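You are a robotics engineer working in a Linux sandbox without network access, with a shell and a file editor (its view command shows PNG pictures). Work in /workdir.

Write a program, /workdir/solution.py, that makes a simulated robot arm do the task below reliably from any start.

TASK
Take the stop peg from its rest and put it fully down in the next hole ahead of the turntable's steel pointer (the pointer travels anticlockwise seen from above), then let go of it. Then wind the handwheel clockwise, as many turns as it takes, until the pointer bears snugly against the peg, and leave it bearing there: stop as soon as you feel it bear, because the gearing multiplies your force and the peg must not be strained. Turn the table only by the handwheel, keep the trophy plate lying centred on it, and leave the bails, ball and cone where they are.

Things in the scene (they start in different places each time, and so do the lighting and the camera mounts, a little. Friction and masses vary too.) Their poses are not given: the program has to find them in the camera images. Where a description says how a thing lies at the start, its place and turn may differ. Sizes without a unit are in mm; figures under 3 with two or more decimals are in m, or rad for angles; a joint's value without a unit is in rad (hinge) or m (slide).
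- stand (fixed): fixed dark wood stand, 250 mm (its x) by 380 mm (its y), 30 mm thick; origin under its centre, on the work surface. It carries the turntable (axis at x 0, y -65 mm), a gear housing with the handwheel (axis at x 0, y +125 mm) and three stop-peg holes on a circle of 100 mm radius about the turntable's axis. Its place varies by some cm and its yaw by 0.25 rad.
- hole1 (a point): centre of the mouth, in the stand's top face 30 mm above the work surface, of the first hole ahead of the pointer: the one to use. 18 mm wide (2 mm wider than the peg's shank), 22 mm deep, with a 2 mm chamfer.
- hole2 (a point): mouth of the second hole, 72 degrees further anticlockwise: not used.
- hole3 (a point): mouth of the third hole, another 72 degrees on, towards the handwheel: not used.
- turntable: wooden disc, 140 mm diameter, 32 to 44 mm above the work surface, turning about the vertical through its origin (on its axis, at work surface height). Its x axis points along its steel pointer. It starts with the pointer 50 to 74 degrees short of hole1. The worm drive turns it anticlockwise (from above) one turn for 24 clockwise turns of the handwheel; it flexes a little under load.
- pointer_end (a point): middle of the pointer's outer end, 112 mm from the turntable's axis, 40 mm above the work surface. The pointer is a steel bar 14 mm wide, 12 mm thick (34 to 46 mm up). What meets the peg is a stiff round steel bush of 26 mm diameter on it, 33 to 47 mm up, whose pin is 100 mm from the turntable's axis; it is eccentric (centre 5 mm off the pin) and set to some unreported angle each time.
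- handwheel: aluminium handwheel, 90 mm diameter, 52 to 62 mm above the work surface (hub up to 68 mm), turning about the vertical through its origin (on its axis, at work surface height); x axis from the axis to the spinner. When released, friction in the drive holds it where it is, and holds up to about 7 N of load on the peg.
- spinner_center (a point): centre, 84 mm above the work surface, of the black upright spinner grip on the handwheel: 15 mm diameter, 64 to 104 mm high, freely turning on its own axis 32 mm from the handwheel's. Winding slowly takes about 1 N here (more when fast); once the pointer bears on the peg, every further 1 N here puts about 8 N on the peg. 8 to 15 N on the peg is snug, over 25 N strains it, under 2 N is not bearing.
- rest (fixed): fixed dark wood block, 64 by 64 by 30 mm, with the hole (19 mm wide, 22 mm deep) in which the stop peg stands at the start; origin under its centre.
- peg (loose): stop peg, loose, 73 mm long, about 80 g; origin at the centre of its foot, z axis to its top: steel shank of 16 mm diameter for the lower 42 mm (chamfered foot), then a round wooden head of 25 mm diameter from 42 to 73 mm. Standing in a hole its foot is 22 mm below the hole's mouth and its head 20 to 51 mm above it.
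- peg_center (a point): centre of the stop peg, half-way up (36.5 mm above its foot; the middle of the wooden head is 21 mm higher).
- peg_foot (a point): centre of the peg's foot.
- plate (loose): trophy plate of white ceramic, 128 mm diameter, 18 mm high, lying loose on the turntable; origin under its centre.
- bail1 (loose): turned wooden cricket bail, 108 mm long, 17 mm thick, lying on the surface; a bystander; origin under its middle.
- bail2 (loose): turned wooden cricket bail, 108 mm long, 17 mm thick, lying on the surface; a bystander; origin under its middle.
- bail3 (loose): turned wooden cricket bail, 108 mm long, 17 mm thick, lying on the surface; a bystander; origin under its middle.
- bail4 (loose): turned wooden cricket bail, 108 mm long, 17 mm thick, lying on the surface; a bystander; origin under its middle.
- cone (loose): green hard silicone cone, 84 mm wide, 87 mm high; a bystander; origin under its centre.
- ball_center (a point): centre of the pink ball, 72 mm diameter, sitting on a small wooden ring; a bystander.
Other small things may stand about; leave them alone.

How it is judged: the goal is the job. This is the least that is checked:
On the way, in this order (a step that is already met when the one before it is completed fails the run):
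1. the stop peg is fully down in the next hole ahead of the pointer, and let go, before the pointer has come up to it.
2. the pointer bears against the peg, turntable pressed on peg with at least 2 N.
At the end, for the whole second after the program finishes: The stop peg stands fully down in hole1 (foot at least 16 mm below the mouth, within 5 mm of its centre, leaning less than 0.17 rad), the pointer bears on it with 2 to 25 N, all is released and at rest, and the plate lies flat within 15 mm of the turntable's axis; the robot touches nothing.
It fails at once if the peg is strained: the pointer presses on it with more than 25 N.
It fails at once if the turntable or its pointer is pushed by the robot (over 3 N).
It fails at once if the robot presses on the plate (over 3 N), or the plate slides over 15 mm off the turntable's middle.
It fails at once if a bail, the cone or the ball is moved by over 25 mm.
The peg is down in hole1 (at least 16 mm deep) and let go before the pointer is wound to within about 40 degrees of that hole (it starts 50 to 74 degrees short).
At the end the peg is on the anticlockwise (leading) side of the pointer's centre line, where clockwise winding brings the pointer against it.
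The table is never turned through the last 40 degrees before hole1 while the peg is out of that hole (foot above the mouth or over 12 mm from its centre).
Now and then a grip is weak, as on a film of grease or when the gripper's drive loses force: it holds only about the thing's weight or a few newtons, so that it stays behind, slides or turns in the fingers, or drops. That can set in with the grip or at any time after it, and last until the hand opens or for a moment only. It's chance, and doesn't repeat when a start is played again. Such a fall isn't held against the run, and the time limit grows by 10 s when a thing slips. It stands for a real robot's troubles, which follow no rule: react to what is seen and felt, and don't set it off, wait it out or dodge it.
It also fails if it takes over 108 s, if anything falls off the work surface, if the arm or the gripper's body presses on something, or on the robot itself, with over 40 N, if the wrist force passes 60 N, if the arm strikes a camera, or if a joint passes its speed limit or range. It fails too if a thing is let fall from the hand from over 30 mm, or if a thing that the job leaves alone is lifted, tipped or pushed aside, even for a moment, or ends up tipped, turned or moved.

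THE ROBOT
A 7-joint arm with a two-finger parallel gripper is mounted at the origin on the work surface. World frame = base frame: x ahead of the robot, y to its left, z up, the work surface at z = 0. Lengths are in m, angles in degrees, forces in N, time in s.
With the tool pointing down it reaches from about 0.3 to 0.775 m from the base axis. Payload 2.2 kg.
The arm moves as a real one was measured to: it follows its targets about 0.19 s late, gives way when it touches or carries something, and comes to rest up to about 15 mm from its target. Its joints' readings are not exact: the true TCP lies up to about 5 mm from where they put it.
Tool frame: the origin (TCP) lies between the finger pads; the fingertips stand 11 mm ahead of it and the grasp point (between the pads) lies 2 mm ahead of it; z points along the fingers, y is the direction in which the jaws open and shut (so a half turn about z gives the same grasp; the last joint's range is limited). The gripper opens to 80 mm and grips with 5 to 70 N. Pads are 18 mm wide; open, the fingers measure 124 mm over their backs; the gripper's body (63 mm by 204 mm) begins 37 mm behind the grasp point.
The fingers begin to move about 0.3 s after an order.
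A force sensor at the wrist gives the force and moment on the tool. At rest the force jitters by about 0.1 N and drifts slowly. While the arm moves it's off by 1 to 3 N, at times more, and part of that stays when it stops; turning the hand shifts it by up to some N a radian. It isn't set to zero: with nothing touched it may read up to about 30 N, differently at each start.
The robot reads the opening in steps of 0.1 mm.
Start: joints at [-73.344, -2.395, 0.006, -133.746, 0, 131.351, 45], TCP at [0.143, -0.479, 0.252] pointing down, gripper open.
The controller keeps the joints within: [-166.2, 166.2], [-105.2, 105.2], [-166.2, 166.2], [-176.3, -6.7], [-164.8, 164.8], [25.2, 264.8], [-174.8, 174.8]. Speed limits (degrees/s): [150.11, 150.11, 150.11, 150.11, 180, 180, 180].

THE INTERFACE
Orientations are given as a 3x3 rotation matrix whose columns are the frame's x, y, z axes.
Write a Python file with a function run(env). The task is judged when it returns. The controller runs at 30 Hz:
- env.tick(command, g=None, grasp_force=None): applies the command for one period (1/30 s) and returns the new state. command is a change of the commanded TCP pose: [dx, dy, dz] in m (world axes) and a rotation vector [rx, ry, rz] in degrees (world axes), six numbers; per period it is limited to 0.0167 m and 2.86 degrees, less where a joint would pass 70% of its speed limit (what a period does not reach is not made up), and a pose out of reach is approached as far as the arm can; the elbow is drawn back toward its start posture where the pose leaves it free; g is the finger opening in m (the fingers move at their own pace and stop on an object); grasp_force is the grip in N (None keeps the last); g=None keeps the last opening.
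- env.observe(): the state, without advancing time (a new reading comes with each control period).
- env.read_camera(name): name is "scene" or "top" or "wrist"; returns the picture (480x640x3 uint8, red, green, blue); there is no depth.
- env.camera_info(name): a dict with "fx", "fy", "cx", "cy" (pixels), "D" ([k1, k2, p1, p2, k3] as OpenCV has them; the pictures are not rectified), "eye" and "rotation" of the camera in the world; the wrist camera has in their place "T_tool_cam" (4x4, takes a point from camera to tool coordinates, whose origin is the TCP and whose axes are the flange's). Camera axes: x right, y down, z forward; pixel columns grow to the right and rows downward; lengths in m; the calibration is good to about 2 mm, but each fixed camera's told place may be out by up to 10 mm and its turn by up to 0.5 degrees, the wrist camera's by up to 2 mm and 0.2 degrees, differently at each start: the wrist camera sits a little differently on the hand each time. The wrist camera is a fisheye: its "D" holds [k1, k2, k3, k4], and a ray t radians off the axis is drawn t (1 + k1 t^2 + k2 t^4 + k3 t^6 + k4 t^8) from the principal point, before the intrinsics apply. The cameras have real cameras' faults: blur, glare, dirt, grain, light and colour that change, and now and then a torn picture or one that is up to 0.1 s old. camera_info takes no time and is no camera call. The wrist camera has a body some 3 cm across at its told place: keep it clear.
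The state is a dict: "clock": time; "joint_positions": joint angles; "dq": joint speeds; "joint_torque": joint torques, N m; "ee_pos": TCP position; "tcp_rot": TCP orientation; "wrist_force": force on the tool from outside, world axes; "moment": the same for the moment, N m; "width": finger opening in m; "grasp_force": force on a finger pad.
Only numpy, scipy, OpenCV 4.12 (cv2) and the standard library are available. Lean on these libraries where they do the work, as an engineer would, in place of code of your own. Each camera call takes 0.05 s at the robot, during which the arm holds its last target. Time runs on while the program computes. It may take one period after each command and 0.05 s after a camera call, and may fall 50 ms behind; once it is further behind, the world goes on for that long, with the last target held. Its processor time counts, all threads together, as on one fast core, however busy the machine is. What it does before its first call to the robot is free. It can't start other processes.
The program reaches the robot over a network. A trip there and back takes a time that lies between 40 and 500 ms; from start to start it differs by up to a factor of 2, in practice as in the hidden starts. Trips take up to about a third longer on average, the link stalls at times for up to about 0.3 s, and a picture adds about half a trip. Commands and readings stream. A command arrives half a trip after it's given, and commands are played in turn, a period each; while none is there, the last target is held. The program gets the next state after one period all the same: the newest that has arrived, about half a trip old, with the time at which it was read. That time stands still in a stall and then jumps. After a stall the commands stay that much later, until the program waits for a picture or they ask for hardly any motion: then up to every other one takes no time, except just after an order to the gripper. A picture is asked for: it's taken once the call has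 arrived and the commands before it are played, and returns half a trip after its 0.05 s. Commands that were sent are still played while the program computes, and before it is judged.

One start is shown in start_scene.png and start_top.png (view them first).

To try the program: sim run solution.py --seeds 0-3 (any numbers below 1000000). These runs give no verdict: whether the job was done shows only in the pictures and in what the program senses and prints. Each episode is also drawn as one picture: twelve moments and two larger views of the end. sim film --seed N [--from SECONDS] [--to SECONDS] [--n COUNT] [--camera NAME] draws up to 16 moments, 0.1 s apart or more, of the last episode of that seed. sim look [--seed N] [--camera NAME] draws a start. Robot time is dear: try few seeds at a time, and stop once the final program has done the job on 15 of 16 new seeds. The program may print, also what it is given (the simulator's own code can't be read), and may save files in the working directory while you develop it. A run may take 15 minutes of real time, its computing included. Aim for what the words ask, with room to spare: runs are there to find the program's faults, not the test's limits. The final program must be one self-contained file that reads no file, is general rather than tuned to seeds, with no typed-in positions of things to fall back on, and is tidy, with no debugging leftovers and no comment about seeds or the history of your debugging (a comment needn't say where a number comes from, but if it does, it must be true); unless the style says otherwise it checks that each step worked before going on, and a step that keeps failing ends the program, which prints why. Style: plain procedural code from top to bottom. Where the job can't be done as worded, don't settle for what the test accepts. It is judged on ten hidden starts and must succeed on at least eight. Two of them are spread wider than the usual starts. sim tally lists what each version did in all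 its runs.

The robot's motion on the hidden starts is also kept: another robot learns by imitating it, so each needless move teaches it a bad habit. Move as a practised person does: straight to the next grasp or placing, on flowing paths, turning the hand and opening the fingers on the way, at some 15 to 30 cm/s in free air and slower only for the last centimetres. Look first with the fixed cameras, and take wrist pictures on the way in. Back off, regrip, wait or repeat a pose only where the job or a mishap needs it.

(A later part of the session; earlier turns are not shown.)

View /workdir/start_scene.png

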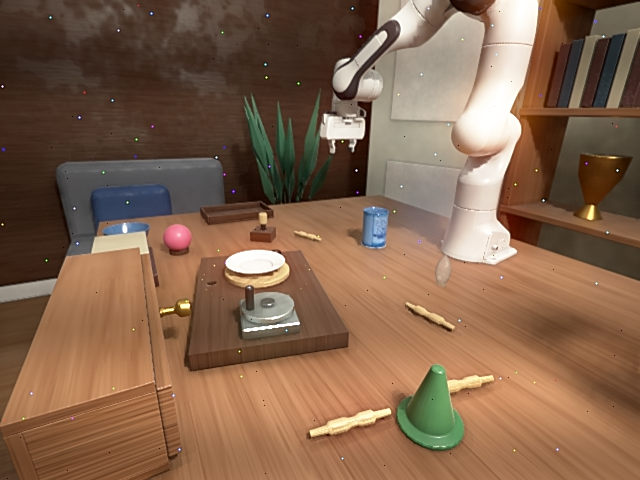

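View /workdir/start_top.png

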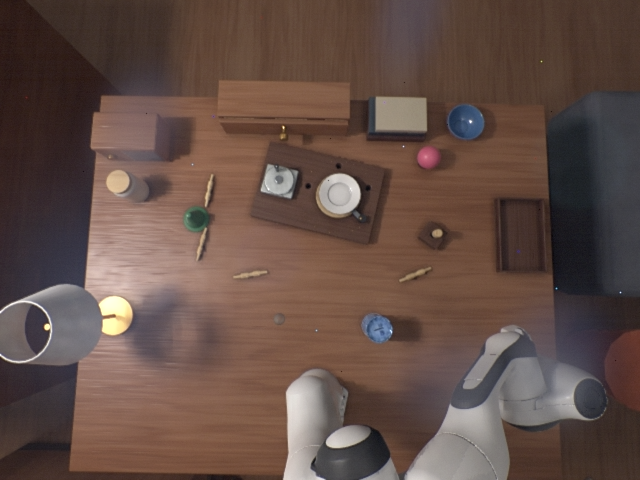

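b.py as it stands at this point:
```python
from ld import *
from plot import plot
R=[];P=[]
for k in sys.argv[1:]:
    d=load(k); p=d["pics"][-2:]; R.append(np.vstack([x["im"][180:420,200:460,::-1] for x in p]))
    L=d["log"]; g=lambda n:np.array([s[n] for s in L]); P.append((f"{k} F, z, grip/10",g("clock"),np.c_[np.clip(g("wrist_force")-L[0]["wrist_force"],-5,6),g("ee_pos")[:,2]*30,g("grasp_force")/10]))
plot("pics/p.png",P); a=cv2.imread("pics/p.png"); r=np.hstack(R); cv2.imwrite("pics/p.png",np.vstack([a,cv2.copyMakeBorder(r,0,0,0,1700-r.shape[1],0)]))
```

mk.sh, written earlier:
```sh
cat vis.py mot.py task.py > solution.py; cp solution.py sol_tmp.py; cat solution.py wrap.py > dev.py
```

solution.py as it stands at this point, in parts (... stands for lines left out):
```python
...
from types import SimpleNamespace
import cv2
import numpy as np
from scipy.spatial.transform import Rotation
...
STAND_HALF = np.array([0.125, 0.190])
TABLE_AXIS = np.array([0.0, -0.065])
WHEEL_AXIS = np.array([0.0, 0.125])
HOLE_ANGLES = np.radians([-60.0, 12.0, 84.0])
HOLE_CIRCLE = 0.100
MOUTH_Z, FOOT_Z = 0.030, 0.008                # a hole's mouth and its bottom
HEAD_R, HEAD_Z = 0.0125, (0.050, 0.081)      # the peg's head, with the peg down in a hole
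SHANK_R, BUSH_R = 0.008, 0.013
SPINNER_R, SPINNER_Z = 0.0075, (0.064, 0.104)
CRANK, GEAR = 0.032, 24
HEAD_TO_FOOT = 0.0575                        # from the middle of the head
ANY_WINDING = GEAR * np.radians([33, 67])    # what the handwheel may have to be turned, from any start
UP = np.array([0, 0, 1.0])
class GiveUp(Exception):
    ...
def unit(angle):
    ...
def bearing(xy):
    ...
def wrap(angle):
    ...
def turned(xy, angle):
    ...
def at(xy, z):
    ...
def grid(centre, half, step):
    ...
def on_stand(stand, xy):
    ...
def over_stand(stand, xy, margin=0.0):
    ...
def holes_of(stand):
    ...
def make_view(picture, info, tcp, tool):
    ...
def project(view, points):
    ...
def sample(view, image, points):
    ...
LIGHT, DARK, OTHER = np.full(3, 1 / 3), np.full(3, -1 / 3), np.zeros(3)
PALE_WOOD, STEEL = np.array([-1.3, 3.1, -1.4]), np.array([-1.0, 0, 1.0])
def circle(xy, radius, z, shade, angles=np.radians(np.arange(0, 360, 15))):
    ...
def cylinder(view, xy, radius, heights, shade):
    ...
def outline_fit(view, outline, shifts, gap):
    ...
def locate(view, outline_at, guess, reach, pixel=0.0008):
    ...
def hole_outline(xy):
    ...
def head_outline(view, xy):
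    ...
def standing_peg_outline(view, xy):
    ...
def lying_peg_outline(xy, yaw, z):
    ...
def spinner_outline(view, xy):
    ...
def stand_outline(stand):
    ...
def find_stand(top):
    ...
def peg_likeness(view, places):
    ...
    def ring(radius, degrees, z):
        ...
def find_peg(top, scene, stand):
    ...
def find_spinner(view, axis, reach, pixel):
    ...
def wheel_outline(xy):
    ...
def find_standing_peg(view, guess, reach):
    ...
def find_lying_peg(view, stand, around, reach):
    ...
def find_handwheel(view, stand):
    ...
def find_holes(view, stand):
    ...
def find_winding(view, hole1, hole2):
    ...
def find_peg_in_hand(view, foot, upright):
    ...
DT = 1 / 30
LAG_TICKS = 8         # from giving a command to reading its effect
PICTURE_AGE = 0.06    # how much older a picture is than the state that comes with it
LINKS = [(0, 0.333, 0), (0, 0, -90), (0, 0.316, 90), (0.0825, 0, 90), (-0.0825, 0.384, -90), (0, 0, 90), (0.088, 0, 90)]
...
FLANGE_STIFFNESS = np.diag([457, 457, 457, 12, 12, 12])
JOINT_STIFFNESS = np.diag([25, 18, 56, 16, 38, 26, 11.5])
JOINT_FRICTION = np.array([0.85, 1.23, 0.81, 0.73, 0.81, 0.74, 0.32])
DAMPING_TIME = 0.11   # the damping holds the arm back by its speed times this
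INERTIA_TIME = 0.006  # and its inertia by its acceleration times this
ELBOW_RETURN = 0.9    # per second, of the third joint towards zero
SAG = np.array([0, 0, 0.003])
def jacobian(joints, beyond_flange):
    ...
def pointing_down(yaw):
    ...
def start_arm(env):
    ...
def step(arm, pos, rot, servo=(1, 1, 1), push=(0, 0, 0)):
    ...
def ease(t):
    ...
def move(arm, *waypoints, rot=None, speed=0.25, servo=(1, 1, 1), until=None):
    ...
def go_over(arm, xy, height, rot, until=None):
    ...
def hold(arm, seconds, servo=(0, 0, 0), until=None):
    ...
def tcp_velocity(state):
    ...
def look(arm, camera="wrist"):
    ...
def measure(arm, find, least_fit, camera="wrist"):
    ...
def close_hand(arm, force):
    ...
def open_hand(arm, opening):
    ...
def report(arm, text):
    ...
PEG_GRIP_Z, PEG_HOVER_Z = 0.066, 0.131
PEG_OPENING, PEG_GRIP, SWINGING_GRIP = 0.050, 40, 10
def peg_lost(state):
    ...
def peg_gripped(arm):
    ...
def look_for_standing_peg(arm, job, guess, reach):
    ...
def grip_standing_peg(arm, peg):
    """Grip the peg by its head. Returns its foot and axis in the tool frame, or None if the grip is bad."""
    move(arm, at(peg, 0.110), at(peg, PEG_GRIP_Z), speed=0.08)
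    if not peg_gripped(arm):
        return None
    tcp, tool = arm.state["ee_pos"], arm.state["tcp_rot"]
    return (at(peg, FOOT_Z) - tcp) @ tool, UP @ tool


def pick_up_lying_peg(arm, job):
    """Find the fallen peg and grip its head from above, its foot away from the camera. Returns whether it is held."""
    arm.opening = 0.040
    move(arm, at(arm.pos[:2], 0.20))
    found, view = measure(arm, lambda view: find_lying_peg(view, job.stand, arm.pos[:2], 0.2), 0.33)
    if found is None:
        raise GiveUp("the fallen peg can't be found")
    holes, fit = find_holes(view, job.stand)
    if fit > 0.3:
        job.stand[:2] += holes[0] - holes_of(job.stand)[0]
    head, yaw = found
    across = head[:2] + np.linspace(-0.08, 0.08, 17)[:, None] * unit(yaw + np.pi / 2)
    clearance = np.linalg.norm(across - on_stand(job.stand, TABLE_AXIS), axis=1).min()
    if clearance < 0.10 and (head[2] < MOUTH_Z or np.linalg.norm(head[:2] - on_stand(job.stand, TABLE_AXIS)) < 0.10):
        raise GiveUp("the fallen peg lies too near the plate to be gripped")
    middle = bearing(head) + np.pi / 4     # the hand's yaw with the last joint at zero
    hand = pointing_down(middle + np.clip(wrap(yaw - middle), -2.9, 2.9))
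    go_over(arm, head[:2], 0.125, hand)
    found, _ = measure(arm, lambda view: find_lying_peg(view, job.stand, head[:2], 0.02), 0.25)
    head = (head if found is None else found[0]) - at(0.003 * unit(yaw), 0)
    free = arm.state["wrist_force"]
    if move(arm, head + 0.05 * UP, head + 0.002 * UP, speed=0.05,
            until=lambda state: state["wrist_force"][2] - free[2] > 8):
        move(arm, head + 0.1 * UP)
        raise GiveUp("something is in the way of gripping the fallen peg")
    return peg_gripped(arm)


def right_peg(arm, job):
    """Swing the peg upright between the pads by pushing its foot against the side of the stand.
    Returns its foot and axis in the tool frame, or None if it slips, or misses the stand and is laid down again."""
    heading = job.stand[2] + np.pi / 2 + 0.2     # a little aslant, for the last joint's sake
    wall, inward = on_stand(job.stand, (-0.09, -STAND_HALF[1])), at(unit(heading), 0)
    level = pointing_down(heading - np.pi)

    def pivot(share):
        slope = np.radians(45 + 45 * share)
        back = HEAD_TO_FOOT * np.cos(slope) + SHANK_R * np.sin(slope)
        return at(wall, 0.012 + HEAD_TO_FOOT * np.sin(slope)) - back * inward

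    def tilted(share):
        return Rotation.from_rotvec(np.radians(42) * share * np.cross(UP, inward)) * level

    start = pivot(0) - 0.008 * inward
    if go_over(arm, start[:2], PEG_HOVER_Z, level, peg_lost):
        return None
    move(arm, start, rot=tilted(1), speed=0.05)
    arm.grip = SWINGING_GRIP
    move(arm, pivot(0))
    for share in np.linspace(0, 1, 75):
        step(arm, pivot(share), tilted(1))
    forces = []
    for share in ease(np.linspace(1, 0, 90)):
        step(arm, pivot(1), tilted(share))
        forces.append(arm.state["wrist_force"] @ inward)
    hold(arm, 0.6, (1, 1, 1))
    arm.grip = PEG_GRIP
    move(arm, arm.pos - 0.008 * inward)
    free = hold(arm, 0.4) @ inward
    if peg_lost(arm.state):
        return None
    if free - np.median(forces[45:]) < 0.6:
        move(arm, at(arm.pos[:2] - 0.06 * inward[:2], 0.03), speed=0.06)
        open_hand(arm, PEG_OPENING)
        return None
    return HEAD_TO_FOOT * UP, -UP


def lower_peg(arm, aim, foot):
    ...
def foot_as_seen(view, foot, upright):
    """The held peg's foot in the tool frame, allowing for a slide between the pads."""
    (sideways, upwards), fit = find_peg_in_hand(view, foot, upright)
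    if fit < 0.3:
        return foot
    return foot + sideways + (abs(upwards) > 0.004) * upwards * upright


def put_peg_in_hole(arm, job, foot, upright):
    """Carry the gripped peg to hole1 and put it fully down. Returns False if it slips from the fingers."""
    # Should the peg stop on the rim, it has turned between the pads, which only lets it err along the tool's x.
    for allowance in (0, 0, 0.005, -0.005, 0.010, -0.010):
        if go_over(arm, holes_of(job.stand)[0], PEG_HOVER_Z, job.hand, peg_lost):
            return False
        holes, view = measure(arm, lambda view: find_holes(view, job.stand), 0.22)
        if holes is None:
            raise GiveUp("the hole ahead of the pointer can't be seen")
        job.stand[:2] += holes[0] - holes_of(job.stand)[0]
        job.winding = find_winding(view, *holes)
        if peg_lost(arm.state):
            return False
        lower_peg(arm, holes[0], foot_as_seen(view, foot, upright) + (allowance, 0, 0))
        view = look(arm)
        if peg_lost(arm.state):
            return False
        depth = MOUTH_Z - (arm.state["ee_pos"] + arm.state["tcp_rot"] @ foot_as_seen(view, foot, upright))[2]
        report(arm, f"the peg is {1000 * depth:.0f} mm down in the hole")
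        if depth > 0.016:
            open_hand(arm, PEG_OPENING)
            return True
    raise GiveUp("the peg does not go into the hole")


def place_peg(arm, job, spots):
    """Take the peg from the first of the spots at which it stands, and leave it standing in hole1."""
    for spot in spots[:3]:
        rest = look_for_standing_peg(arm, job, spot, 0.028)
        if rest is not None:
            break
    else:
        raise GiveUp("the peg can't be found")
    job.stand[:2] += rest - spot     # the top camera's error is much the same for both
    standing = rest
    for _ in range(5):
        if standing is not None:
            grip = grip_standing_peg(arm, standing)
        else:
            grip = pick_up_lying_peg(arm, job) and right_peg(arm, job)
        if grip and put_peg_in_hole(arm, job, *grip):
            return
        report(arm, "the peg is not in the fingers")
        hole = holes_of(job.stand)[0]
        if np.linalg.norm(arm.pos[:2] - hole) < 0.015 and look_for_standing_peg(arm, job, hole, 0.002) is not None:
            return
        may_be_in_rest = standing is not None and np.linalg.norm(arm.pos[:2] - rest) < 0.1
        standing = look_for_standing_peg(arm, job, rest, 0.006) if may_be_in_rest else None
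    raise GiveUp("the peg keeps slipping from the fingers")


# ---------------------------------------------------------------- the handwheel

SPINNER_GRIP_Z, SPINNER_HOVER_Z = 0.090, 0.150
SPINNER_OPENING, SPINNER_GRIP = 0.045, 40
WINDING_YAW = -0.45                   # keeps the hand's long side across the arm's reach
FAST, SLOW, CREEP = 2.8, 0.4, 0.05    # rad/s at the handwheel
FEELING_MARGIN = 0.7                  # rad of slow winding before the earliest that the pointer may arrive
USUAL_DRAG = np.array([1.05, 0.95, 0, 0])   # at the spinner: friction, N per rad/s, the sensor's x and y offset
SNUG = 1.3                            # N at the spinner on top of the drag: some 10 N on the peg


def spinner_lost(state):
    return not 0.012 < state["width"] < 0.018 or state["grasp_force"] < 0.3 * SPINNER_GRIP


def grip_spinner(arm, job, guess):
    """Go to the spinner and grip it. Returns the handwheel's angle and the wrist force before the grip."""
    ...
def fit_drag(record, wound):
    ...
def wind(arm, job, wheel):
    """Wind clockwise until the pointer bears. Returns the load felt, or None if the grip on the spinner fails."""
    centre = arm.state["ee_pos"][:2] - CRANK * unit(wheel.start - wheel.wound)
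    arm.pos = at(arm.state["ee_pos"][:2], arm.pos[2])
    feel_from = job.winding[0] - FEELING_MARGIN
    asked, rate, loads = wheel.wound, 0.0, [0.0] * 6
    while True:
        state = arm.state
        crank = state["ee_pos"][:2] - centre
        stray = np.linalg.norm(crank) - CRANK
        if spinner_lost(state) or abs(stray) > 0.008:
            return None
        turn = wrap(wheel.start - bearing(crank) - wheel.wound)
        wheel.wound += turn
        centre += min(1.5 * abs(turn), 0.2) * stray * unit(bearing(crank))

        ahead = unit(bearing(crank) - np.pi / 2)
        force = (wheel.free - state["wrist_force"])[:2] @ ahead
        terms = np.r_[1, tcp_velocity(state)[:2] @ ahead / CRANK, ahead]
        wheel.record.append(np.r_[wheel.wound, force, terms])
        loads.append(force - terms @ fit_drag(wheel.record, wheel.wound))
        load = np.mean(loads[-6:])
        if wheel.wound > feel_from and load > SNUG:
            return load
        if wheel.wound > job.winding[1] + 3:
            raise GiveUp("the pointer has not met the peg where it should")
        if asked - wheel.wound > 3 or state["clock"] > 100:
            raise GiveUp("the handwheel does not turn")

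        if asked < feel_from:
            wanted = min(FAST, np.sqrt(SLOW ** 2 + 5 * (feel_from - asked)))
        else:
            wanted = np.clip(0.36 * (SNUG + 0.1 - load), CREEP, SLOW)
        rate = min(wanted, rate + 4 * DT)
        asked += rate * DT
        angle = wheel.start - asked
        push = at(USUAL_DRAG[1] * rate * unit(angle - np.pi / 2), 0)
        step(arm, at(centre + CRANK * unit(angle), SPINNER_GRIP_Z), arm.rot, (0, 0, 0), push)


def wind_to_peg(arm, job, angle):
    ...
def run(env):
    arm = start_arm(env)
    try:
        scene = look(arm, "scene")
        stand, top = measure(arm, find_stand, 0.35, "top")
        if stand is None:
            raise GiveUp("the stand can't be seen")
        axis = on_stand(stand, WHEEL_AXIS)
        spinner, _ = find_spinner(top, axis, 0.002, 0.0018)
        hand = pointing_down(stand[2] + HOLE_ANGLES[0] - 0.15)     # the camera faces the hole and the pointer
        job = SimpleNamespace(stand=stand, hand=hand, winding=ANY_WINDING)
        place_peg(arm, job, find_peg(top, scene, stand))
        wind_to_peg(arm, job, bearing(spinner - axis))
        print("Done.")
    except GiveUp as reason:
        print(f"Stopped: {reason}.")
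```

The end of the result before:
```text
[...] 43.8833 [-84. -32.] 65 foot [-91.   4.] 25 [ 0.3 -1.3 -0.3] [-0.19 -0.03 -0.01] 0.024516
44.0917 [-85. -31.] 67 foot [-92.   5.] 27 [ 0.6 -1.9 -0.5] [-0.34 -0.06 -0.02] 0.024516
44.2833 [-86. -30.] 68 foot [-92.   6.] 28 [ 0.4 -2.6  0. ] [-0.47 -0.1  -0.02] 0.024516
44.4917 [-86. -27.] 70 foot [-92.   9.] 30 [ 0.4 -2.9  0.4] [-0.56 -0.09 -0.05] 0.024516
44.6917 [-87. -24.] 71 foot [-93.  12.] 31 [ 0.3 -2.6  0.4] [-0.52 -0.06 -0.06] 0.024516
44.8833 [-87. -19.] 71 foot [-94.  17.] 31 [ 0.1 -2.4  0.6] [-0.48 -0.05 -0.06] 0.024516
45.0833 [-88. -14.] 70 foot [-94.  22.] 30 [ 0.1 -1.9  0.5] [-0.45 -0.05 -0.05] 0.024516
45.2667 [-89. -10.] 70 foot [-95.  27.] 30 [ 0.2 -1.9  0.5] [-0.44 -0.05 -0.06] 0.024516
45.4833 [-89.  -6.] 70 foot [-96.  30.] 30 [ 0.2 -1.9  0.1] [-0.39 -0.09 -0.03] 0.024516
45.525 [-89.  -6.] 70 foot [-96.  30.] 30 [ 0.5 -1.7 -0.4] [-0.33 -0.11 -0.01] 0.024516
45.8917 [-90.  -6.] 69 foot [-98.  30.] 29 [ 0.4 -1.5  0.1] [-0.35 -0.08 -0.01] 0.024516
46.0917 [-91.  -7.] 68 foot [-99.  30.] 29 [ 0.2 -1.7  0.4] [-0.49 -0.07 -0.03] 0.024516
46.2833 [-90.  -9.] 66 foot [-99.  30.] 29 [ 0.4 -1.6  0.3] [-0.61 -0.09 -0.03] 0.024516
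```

```bash
cd /workdir; python3 - <<'E'
s=open("task.py").read()
a=s.index("        slope = np.radians(45 + 45"); b=s.index("    def tilted(")
s=s[:a]+'''        height = np.interp(share, [0, 0.45, 0.75, 1], [0.051, 0.053, 0.062, 0.068])     # the foot stays low
        return at(wall, height) - (SHANK_R + 0.045 * (1 - share)) * inward

'''+s[b:]
s=s.replace("pivot(0) - 0.008 * inward","pivot(0)").replace("    move(arm, pivot(0))\n","    hold(arm, 0.4, (1, 1, 1))\n").replace("np.linspace(0, 1, 75)","np.linspace(0, 1, 90)")
s=s.replace("    start = pivot(0)\n    if go_over(arm, start[:2]","    if go_over(arm, pivot(0)[:2]").replace("move(arm, start, rot=tilted","move(arm, pivot(0), rot=tilted")
s=s.replace("head = (head if found is None else found[0]) - at(0.003 * unit(yaw), 0)","head = head if found is None else found[0]")
s=s.replace('''    if clearance < 0.10 and (head[2] < MOUTH_Z or np.linalg.norm(head[:2] - on_stand(job.stand, TABLE_AXIS)) < 0.10):
''','''    if clearance < (0.10 if head[2] < MOUTH_Z else 0.06):
''')
open("task.py","w").write(s)
E
python3 - <<'E'
s=open("/workdir/task.py").read()
a=s.index("    across = head"); b=s.index("        raise GiveUp(\"the fallen peg lies too")
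s=s[:a]+'''    low_half_width = 0.08 if head[2] < MOUTH_Z else 0.03     # of the part of the hand that comes below the plate's rim
    across = head[:2] + np.linspace(-low_half_width, low_half_width, 17)[:, None] * unit(yaw + np.pi / 2)
    if np.linalg.norm(across - on_stand(job.stand, TABLE_AXIS), axis=1).min() < 0.085:
'''+s[b:]
open("/workdir/task.py","w").write(s)
E
sh mk.sh; cat solution.py drop.py wrap.py > dev.py; sim run dev.py --seeds 17,19,20,22; python3 b.py 36 37 38 39
```

View /workdir/pics/p.png

```text
seed 17: ran (12.57 s, 1.12 s of it while the program computed)
  peaks (forces smoothed over 0.04 s; joint_speed as a share of its limit): {'wrist_N': 1.66, 'joint_speed': 0.21}
  printed:
    8.4 s: the peg is not in the fingers
    Stopped: the fallen peg can't be found.
    saved 36
seed 19: ran (38.54 s, 0.66 s of it while the program computed)
  peaks (forces smoothed over 0.04 s; joint_speed as a share of its limit): {'wrist_N': 4.98, 'joint_speed': 0.62}
  printed:
    8.6 s: the peg is not in the fingers
    36.4 s: the peg is 20 mm down in the hole
    Done.
    saved 39
seed 20: ran (14.52 s, 0.97 s of it while the program computed)
  peaks (forces smoothed over 0.04 s; joint_speed as a share of its limit): {'wrist_N': 1.89, 'joint_speed': 0.22}
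  printed:
    8.8 s: the peg is not in the fingers
    Stopped: the fallen peg can't be found.
    saved 38
seed 22: ran (13.93 s, 0.92 s of it while the program computed)
  peaks (forces smoothed over 0.04 s; joint_speed as a share of its limit): {'wrist_N': 1.35, 'joint_speed': 0.2}
  printed:
    8.8 s: the peg is not in the fingers
    Stopped: the fallen peg can't be found.
    saved 37
seed 17 drawn, picture: /workdir/pics/film_55_17.png
seed 19 drawn, picture: /workdir/pics/film_55_19.png
seed 20 drawn, picture: /workdir/pics/film_55_20.png
seed 22 drawn, picture: /workdir/pics/film_55_22.png
4 run
```

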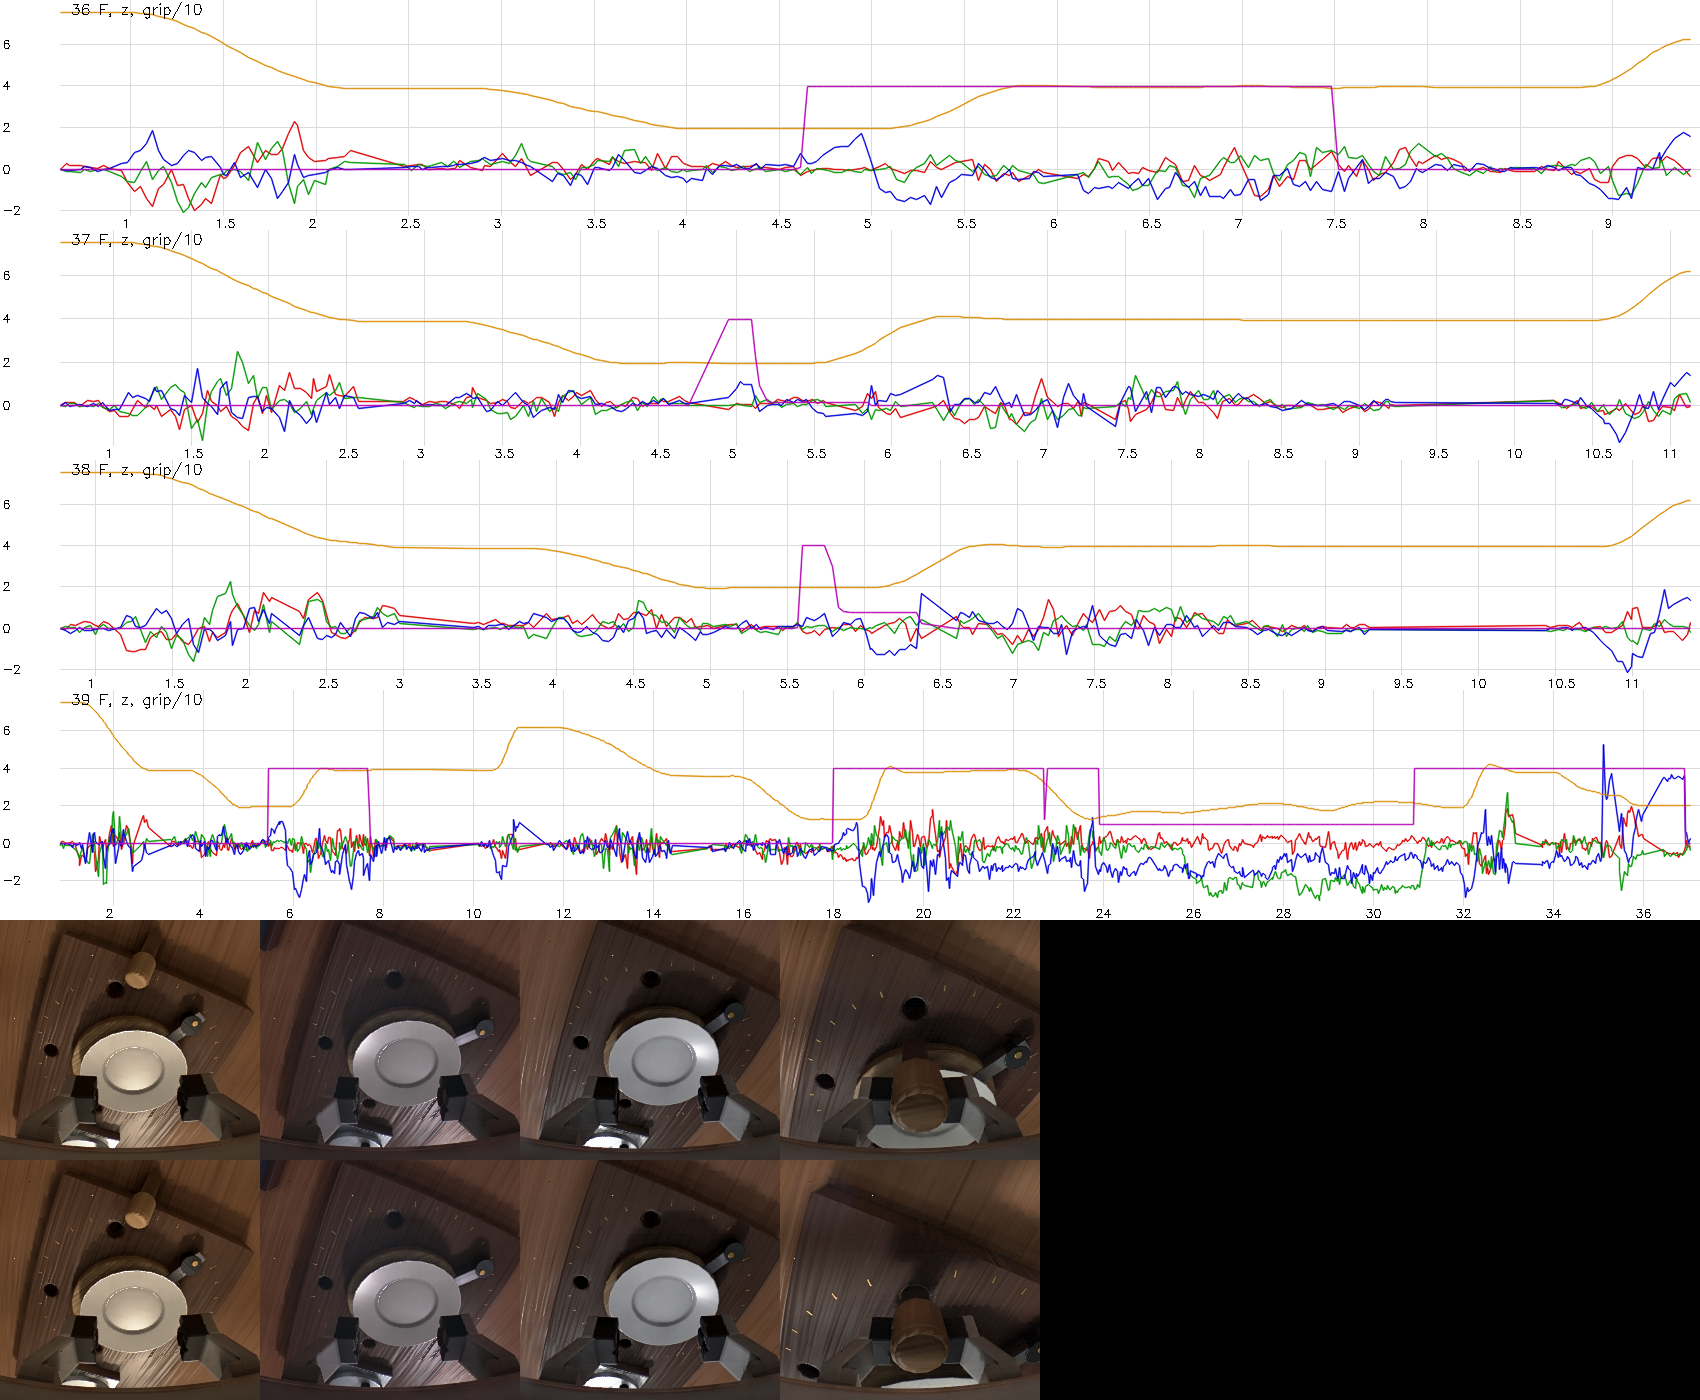

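```bash
cd /workdir; python3 - <<'E'
s=open("task.py").read()
s=s.replace('''    move(arm, at(peg, 0.110), at(peg, PEG_GRIP_Z), speed=0.08)
''','''    if arm.pos[2] > 0.110:
        move(arm, at(peg, 0.110), at(peg, PEG_GRIP_Z), speed=0.08)
''')
a=s.index("def put_peg_in_hole"); b=s.index("        holes, view = measure(arm, lambda view: find_holes")
s=s[:a]+'''def carry_peg(arm, job):
    """Bring the gripped peg over hole1. Returns False if it slips from the fingers, or if the grip
    weakens while the peg is still in its rest: then it is set down there again."""
    start = arm.pos

    def grip_fails(state):
        in_rest = np.linalg.norm(arm.pos - at(job.rest, PEG_GRIP_Z)) < 0.015
        return peg_lost(state) or (in_rest and state["grasp_force"] < 0.5 * PEG_GRIP)

    if not go_over(arm, holes_of(job.stand)[0], PEG_HOVER_Z, job.hand, grip_fails):
        return True
    if not peg_lost(arm.state):
        move(arm, start)
        open_hand(arm, PEG_OPENING)
    return False


def put_peg_in_hole(arm, job, foot, upright):
    """Put the gripped peg fully down in hole1 and let go. Returns False if the grip fails first."""
    # Should the peg stop on the rim, it has turned between the pads, which only lets it err along the tool's x.
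    for allowance in (0, 0, 0.005, -0.005, 0.010, -0.010):
        if not carry_peg(arm, job):
            return False
'''+s[b:]
a=s.index("def place_peg"); b=s.index("# ---------------------------------------------------------------- the handwheel")
s=s[:a]+'''def find_slipped_peg(arm, job):
    """Where the peg has got to: ("hole", xy), ("rest", xy) or ("fallen", (head, yaw))."""
    hole, here = holes_of(job.stand)[0], arm.pos[:2]
    if np.linalg.norm(here - hole) < 0.015 and look_for_standing_peg(arm, job, hole, 0.002) is not None:
        return "hole", hole
    if np.linalg.norm(here - job.rest) < 0.08 or np.linalg.norm(here - hole) > 0.015:
        pass
    return None


'''+s[b:]
a=s.index("def find_slipped_peg"); b=s.index("# ---------------------------------------------------------------- the handwheel")
s=s[:a]+'''def look_for_slipped_peg(arm, job):
    """Where the peg has got to: ("hole", place), ("rest", place) or ("fallen", (head, yaw))."""
    hole, here = holes_of(job.stand)[0], arm.pos[:2]
    arm.opening = PEG_OPENING
    if np.linalg.norm(here - hole) < 0.015 and look_for_standing_peg(arm, job, hole, 0.002) is not None:
        return "hole", hole
    if np.linalg.norm(here - job.rest) < 0.1:
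        place = look_for_standing_peg(arm, job, job.rest, 0.006)
        if place is not None:
            return "rest", place
    move(arm, at(arm.pos[:2], 0.20))
    view = look(arm)
    if find_standing_peg(view, job.rest, 0.008)[1] > 0.3:
        place = look_for_standing_peg(arm, job, job.rest, 0.006)
        if place is not None:
            return "rest", place
    holes, fit = find_holes(view, job.stand)
    if fit > 0.3:
        job.stand[:2] += holes[0] - hole
    lying, fit = find_lying_peg(view, job.stand, arm.pos[:2], 0.2)
    if fit < 0.25:
        raise GiveUp("the fallen peg can't be found")
    return "fallen", lying


def place_peg(arm, job, spots):
    """Take the peg from the first of the spots at which it stands, and leave it standing in hole1."""
    for spot in spots[:3]:
        job.rest = look_for_standing_peg(arm, job, spot, 0.028)
        if job.rest is not None:
            break
    else:
        raise GiveUp("the peg can't be found")
    job.stand[:2] += job.rest - spot     # the top camera's error is much the same for both
    where, place = "rest", job.rest
    for _ in range(5):
        if where == "rest":
            grip = grip_standing_peg(arm, place)
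        else:
            grip = grip_lying_peg(arm, job, *place) and right_peg(arm, job)
        if grip and put_peg_in_hole(arm, job, *grip):
            return
        report(arm, "the grip on the peg failed")
        set_down_again = grip and where == "rest" and np.allclose(arm.pos, at(place, PEG_GRIP_Z))
        if not set_down_again:
            where, place = look_for_slipped_peg(arm, job)
        if where == "hole":
            return
    raise GiveUp("the peg keeps slipping from the fingers")


'''+s[b:]
a=s.index("def pick_up_lying_peg"); b=s.index("    low_half_width")
s=s[:a]+'''def grip_lying_peg(arm, job, head, yaw):
    """Grip the fallen peg's head from above, its foot away from the camera. Returns whether it is held."""
'''+s[b:]
s=s.replace("    go_over(arm, head[:2], 0.125, hand)","    arm.opening = 0.040\n    go_over(arm, head[:2], 0.125, hand)")
s=s.replace("hand=hand, winding","hand=hand, rest=None, winding").replace("asked - wheel.wound > 3 ","asked - wheel.wound > 5 ")
open("task.py","w").write(s)
E
sh mk.sh; cat > inj.py <<'E'

_step=step; _st=dict(n=0,done=set(),t=None)
def step(arm,pos,rot,servo=(1,1,1),push=(0,0,0)):
    import sys
    f=sys._getframe(1); fn=f.f_code.co_name; D=_st["done"]
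    if MODE=="a" and "p" not in D and arm.state["grasp_force"]>30:
        D.add("p"); arm.grip=8
    if fn=="wind":
        l=f.f_locals; w=l["wheel"]
        if MODE=="a" and w.wound>7 and "a" not in D: D.add("a"); arm.grip=6
        if MODE=="a" and w.wound>l["feel_from"] and l["load"]>.7 and "c" not in D: D.add("c"); arm.grip=6
        if MODE=="b" and w.wound>9 and "b" not in D: D.add("b"); arm.opening=.03; _st["n"]=24; globals()["_sl"]=spinner_lost; globals()["spinner_lost"]=lambda s:s["width"]<.012
        if _st["n"]:
            _st["n"]-=1
            if _st["n"]==6: arm.opening=0
            if _st["n"]==0: globals()["spinner_lost"]=_sl
    _step(arm,pos,rot,servo,push)
E
(cat solution.py inj.py; echo 'MODE="a"'; cat wrap.py) > dev.py; sim run dev.py --seeds 23-24; (cat solution.py inj.py; echo 'MODE="b"'; cat wrap.py) > dev.py; sim run dev.py --seeds 12,25; python3 b.py 40 41 42 43
```

View /workdir/pics/p.png

```text
seed 23: ran (47.66 s, 0.25 s of it while the program computed)
  peaks (forces smoothed over 0.04 s; joint_speed as a share of its limit): {'wrist_N': 8.55, 'joint_speed': 0.27}
  printed:
    7.3 s: the grip on the peg failed
    15.2 s: the peg is 23 mm down in the hole
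    23.7 s: the grip on the spinner failed
    39.4 s: the grip on the spinner failed
    44.8 s: the pointer bears with about 10 N after 26.68 rad of winding (contact expected at 25.69 to 26.13)
    Done.
    saved 41
seed 24: ran (37.03 s, 0.27 s of it while the program computed)
  peaks (forces smoothed over 0.04 s; joint_speed as a share of its limit): {'wrist_N': 10.18, 'joint_speed': 0.24}
  printed:
    6.8 s: the grip on the peg failed
    13.0 s: the peg is 22 mm down in the hole
    21.7 s: the grip on the spinner failed
    34.0 s: the pointer bears with about 10 N after 17.95 rad of winding (contact expected at 17.30 to 17.54)
    Done.
    saved 40
seed 23 drawn, picture: /workdir/pics/film_57_23.png
seed 24 drawn, picture: /workdir/pics/film_57_24.png
2 run
seed 12: ran (36.4 s, 0.31 s of it while the program computed)
  peaks (forces smoothed over 0.04 s; joint_speed as a share of its limit): {'wrist_N': 8.25, 'joint_speed': 0.28}
  printed:
    12.1 s: the peg is 22 mm down in the hole
    22.1 s: the grip on the spinner failed
    33.5 s: the pointer bears with about 11 N after 16.66 rad of winding (contact expected at 15.97 to 16.37)
    Done.
    saved 42
seed 25: ran (38.28 s, 0.18 s of it while the program computed)
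  peaks (forces smoothed over 0.04 s; joint_speed as a share of its limit): {'wrist_N': 8.48, 'joint_speed': 0.26}
  printed:
    10.9 s: the peg is 22 mm down in the hole
    20.5 s: the grip on the spinner failed
    35.4 s: the pointer bears with about 11 N after 26.55 rad of winding (contact expected at 25.61 to 26.28)
    Done.
    saved 43
seed 12 drawn, picture: /workdir/pics/film_59_12.png
seed 25 drawn, picture: /workdir/pics/film_59_25.png
2 run
```

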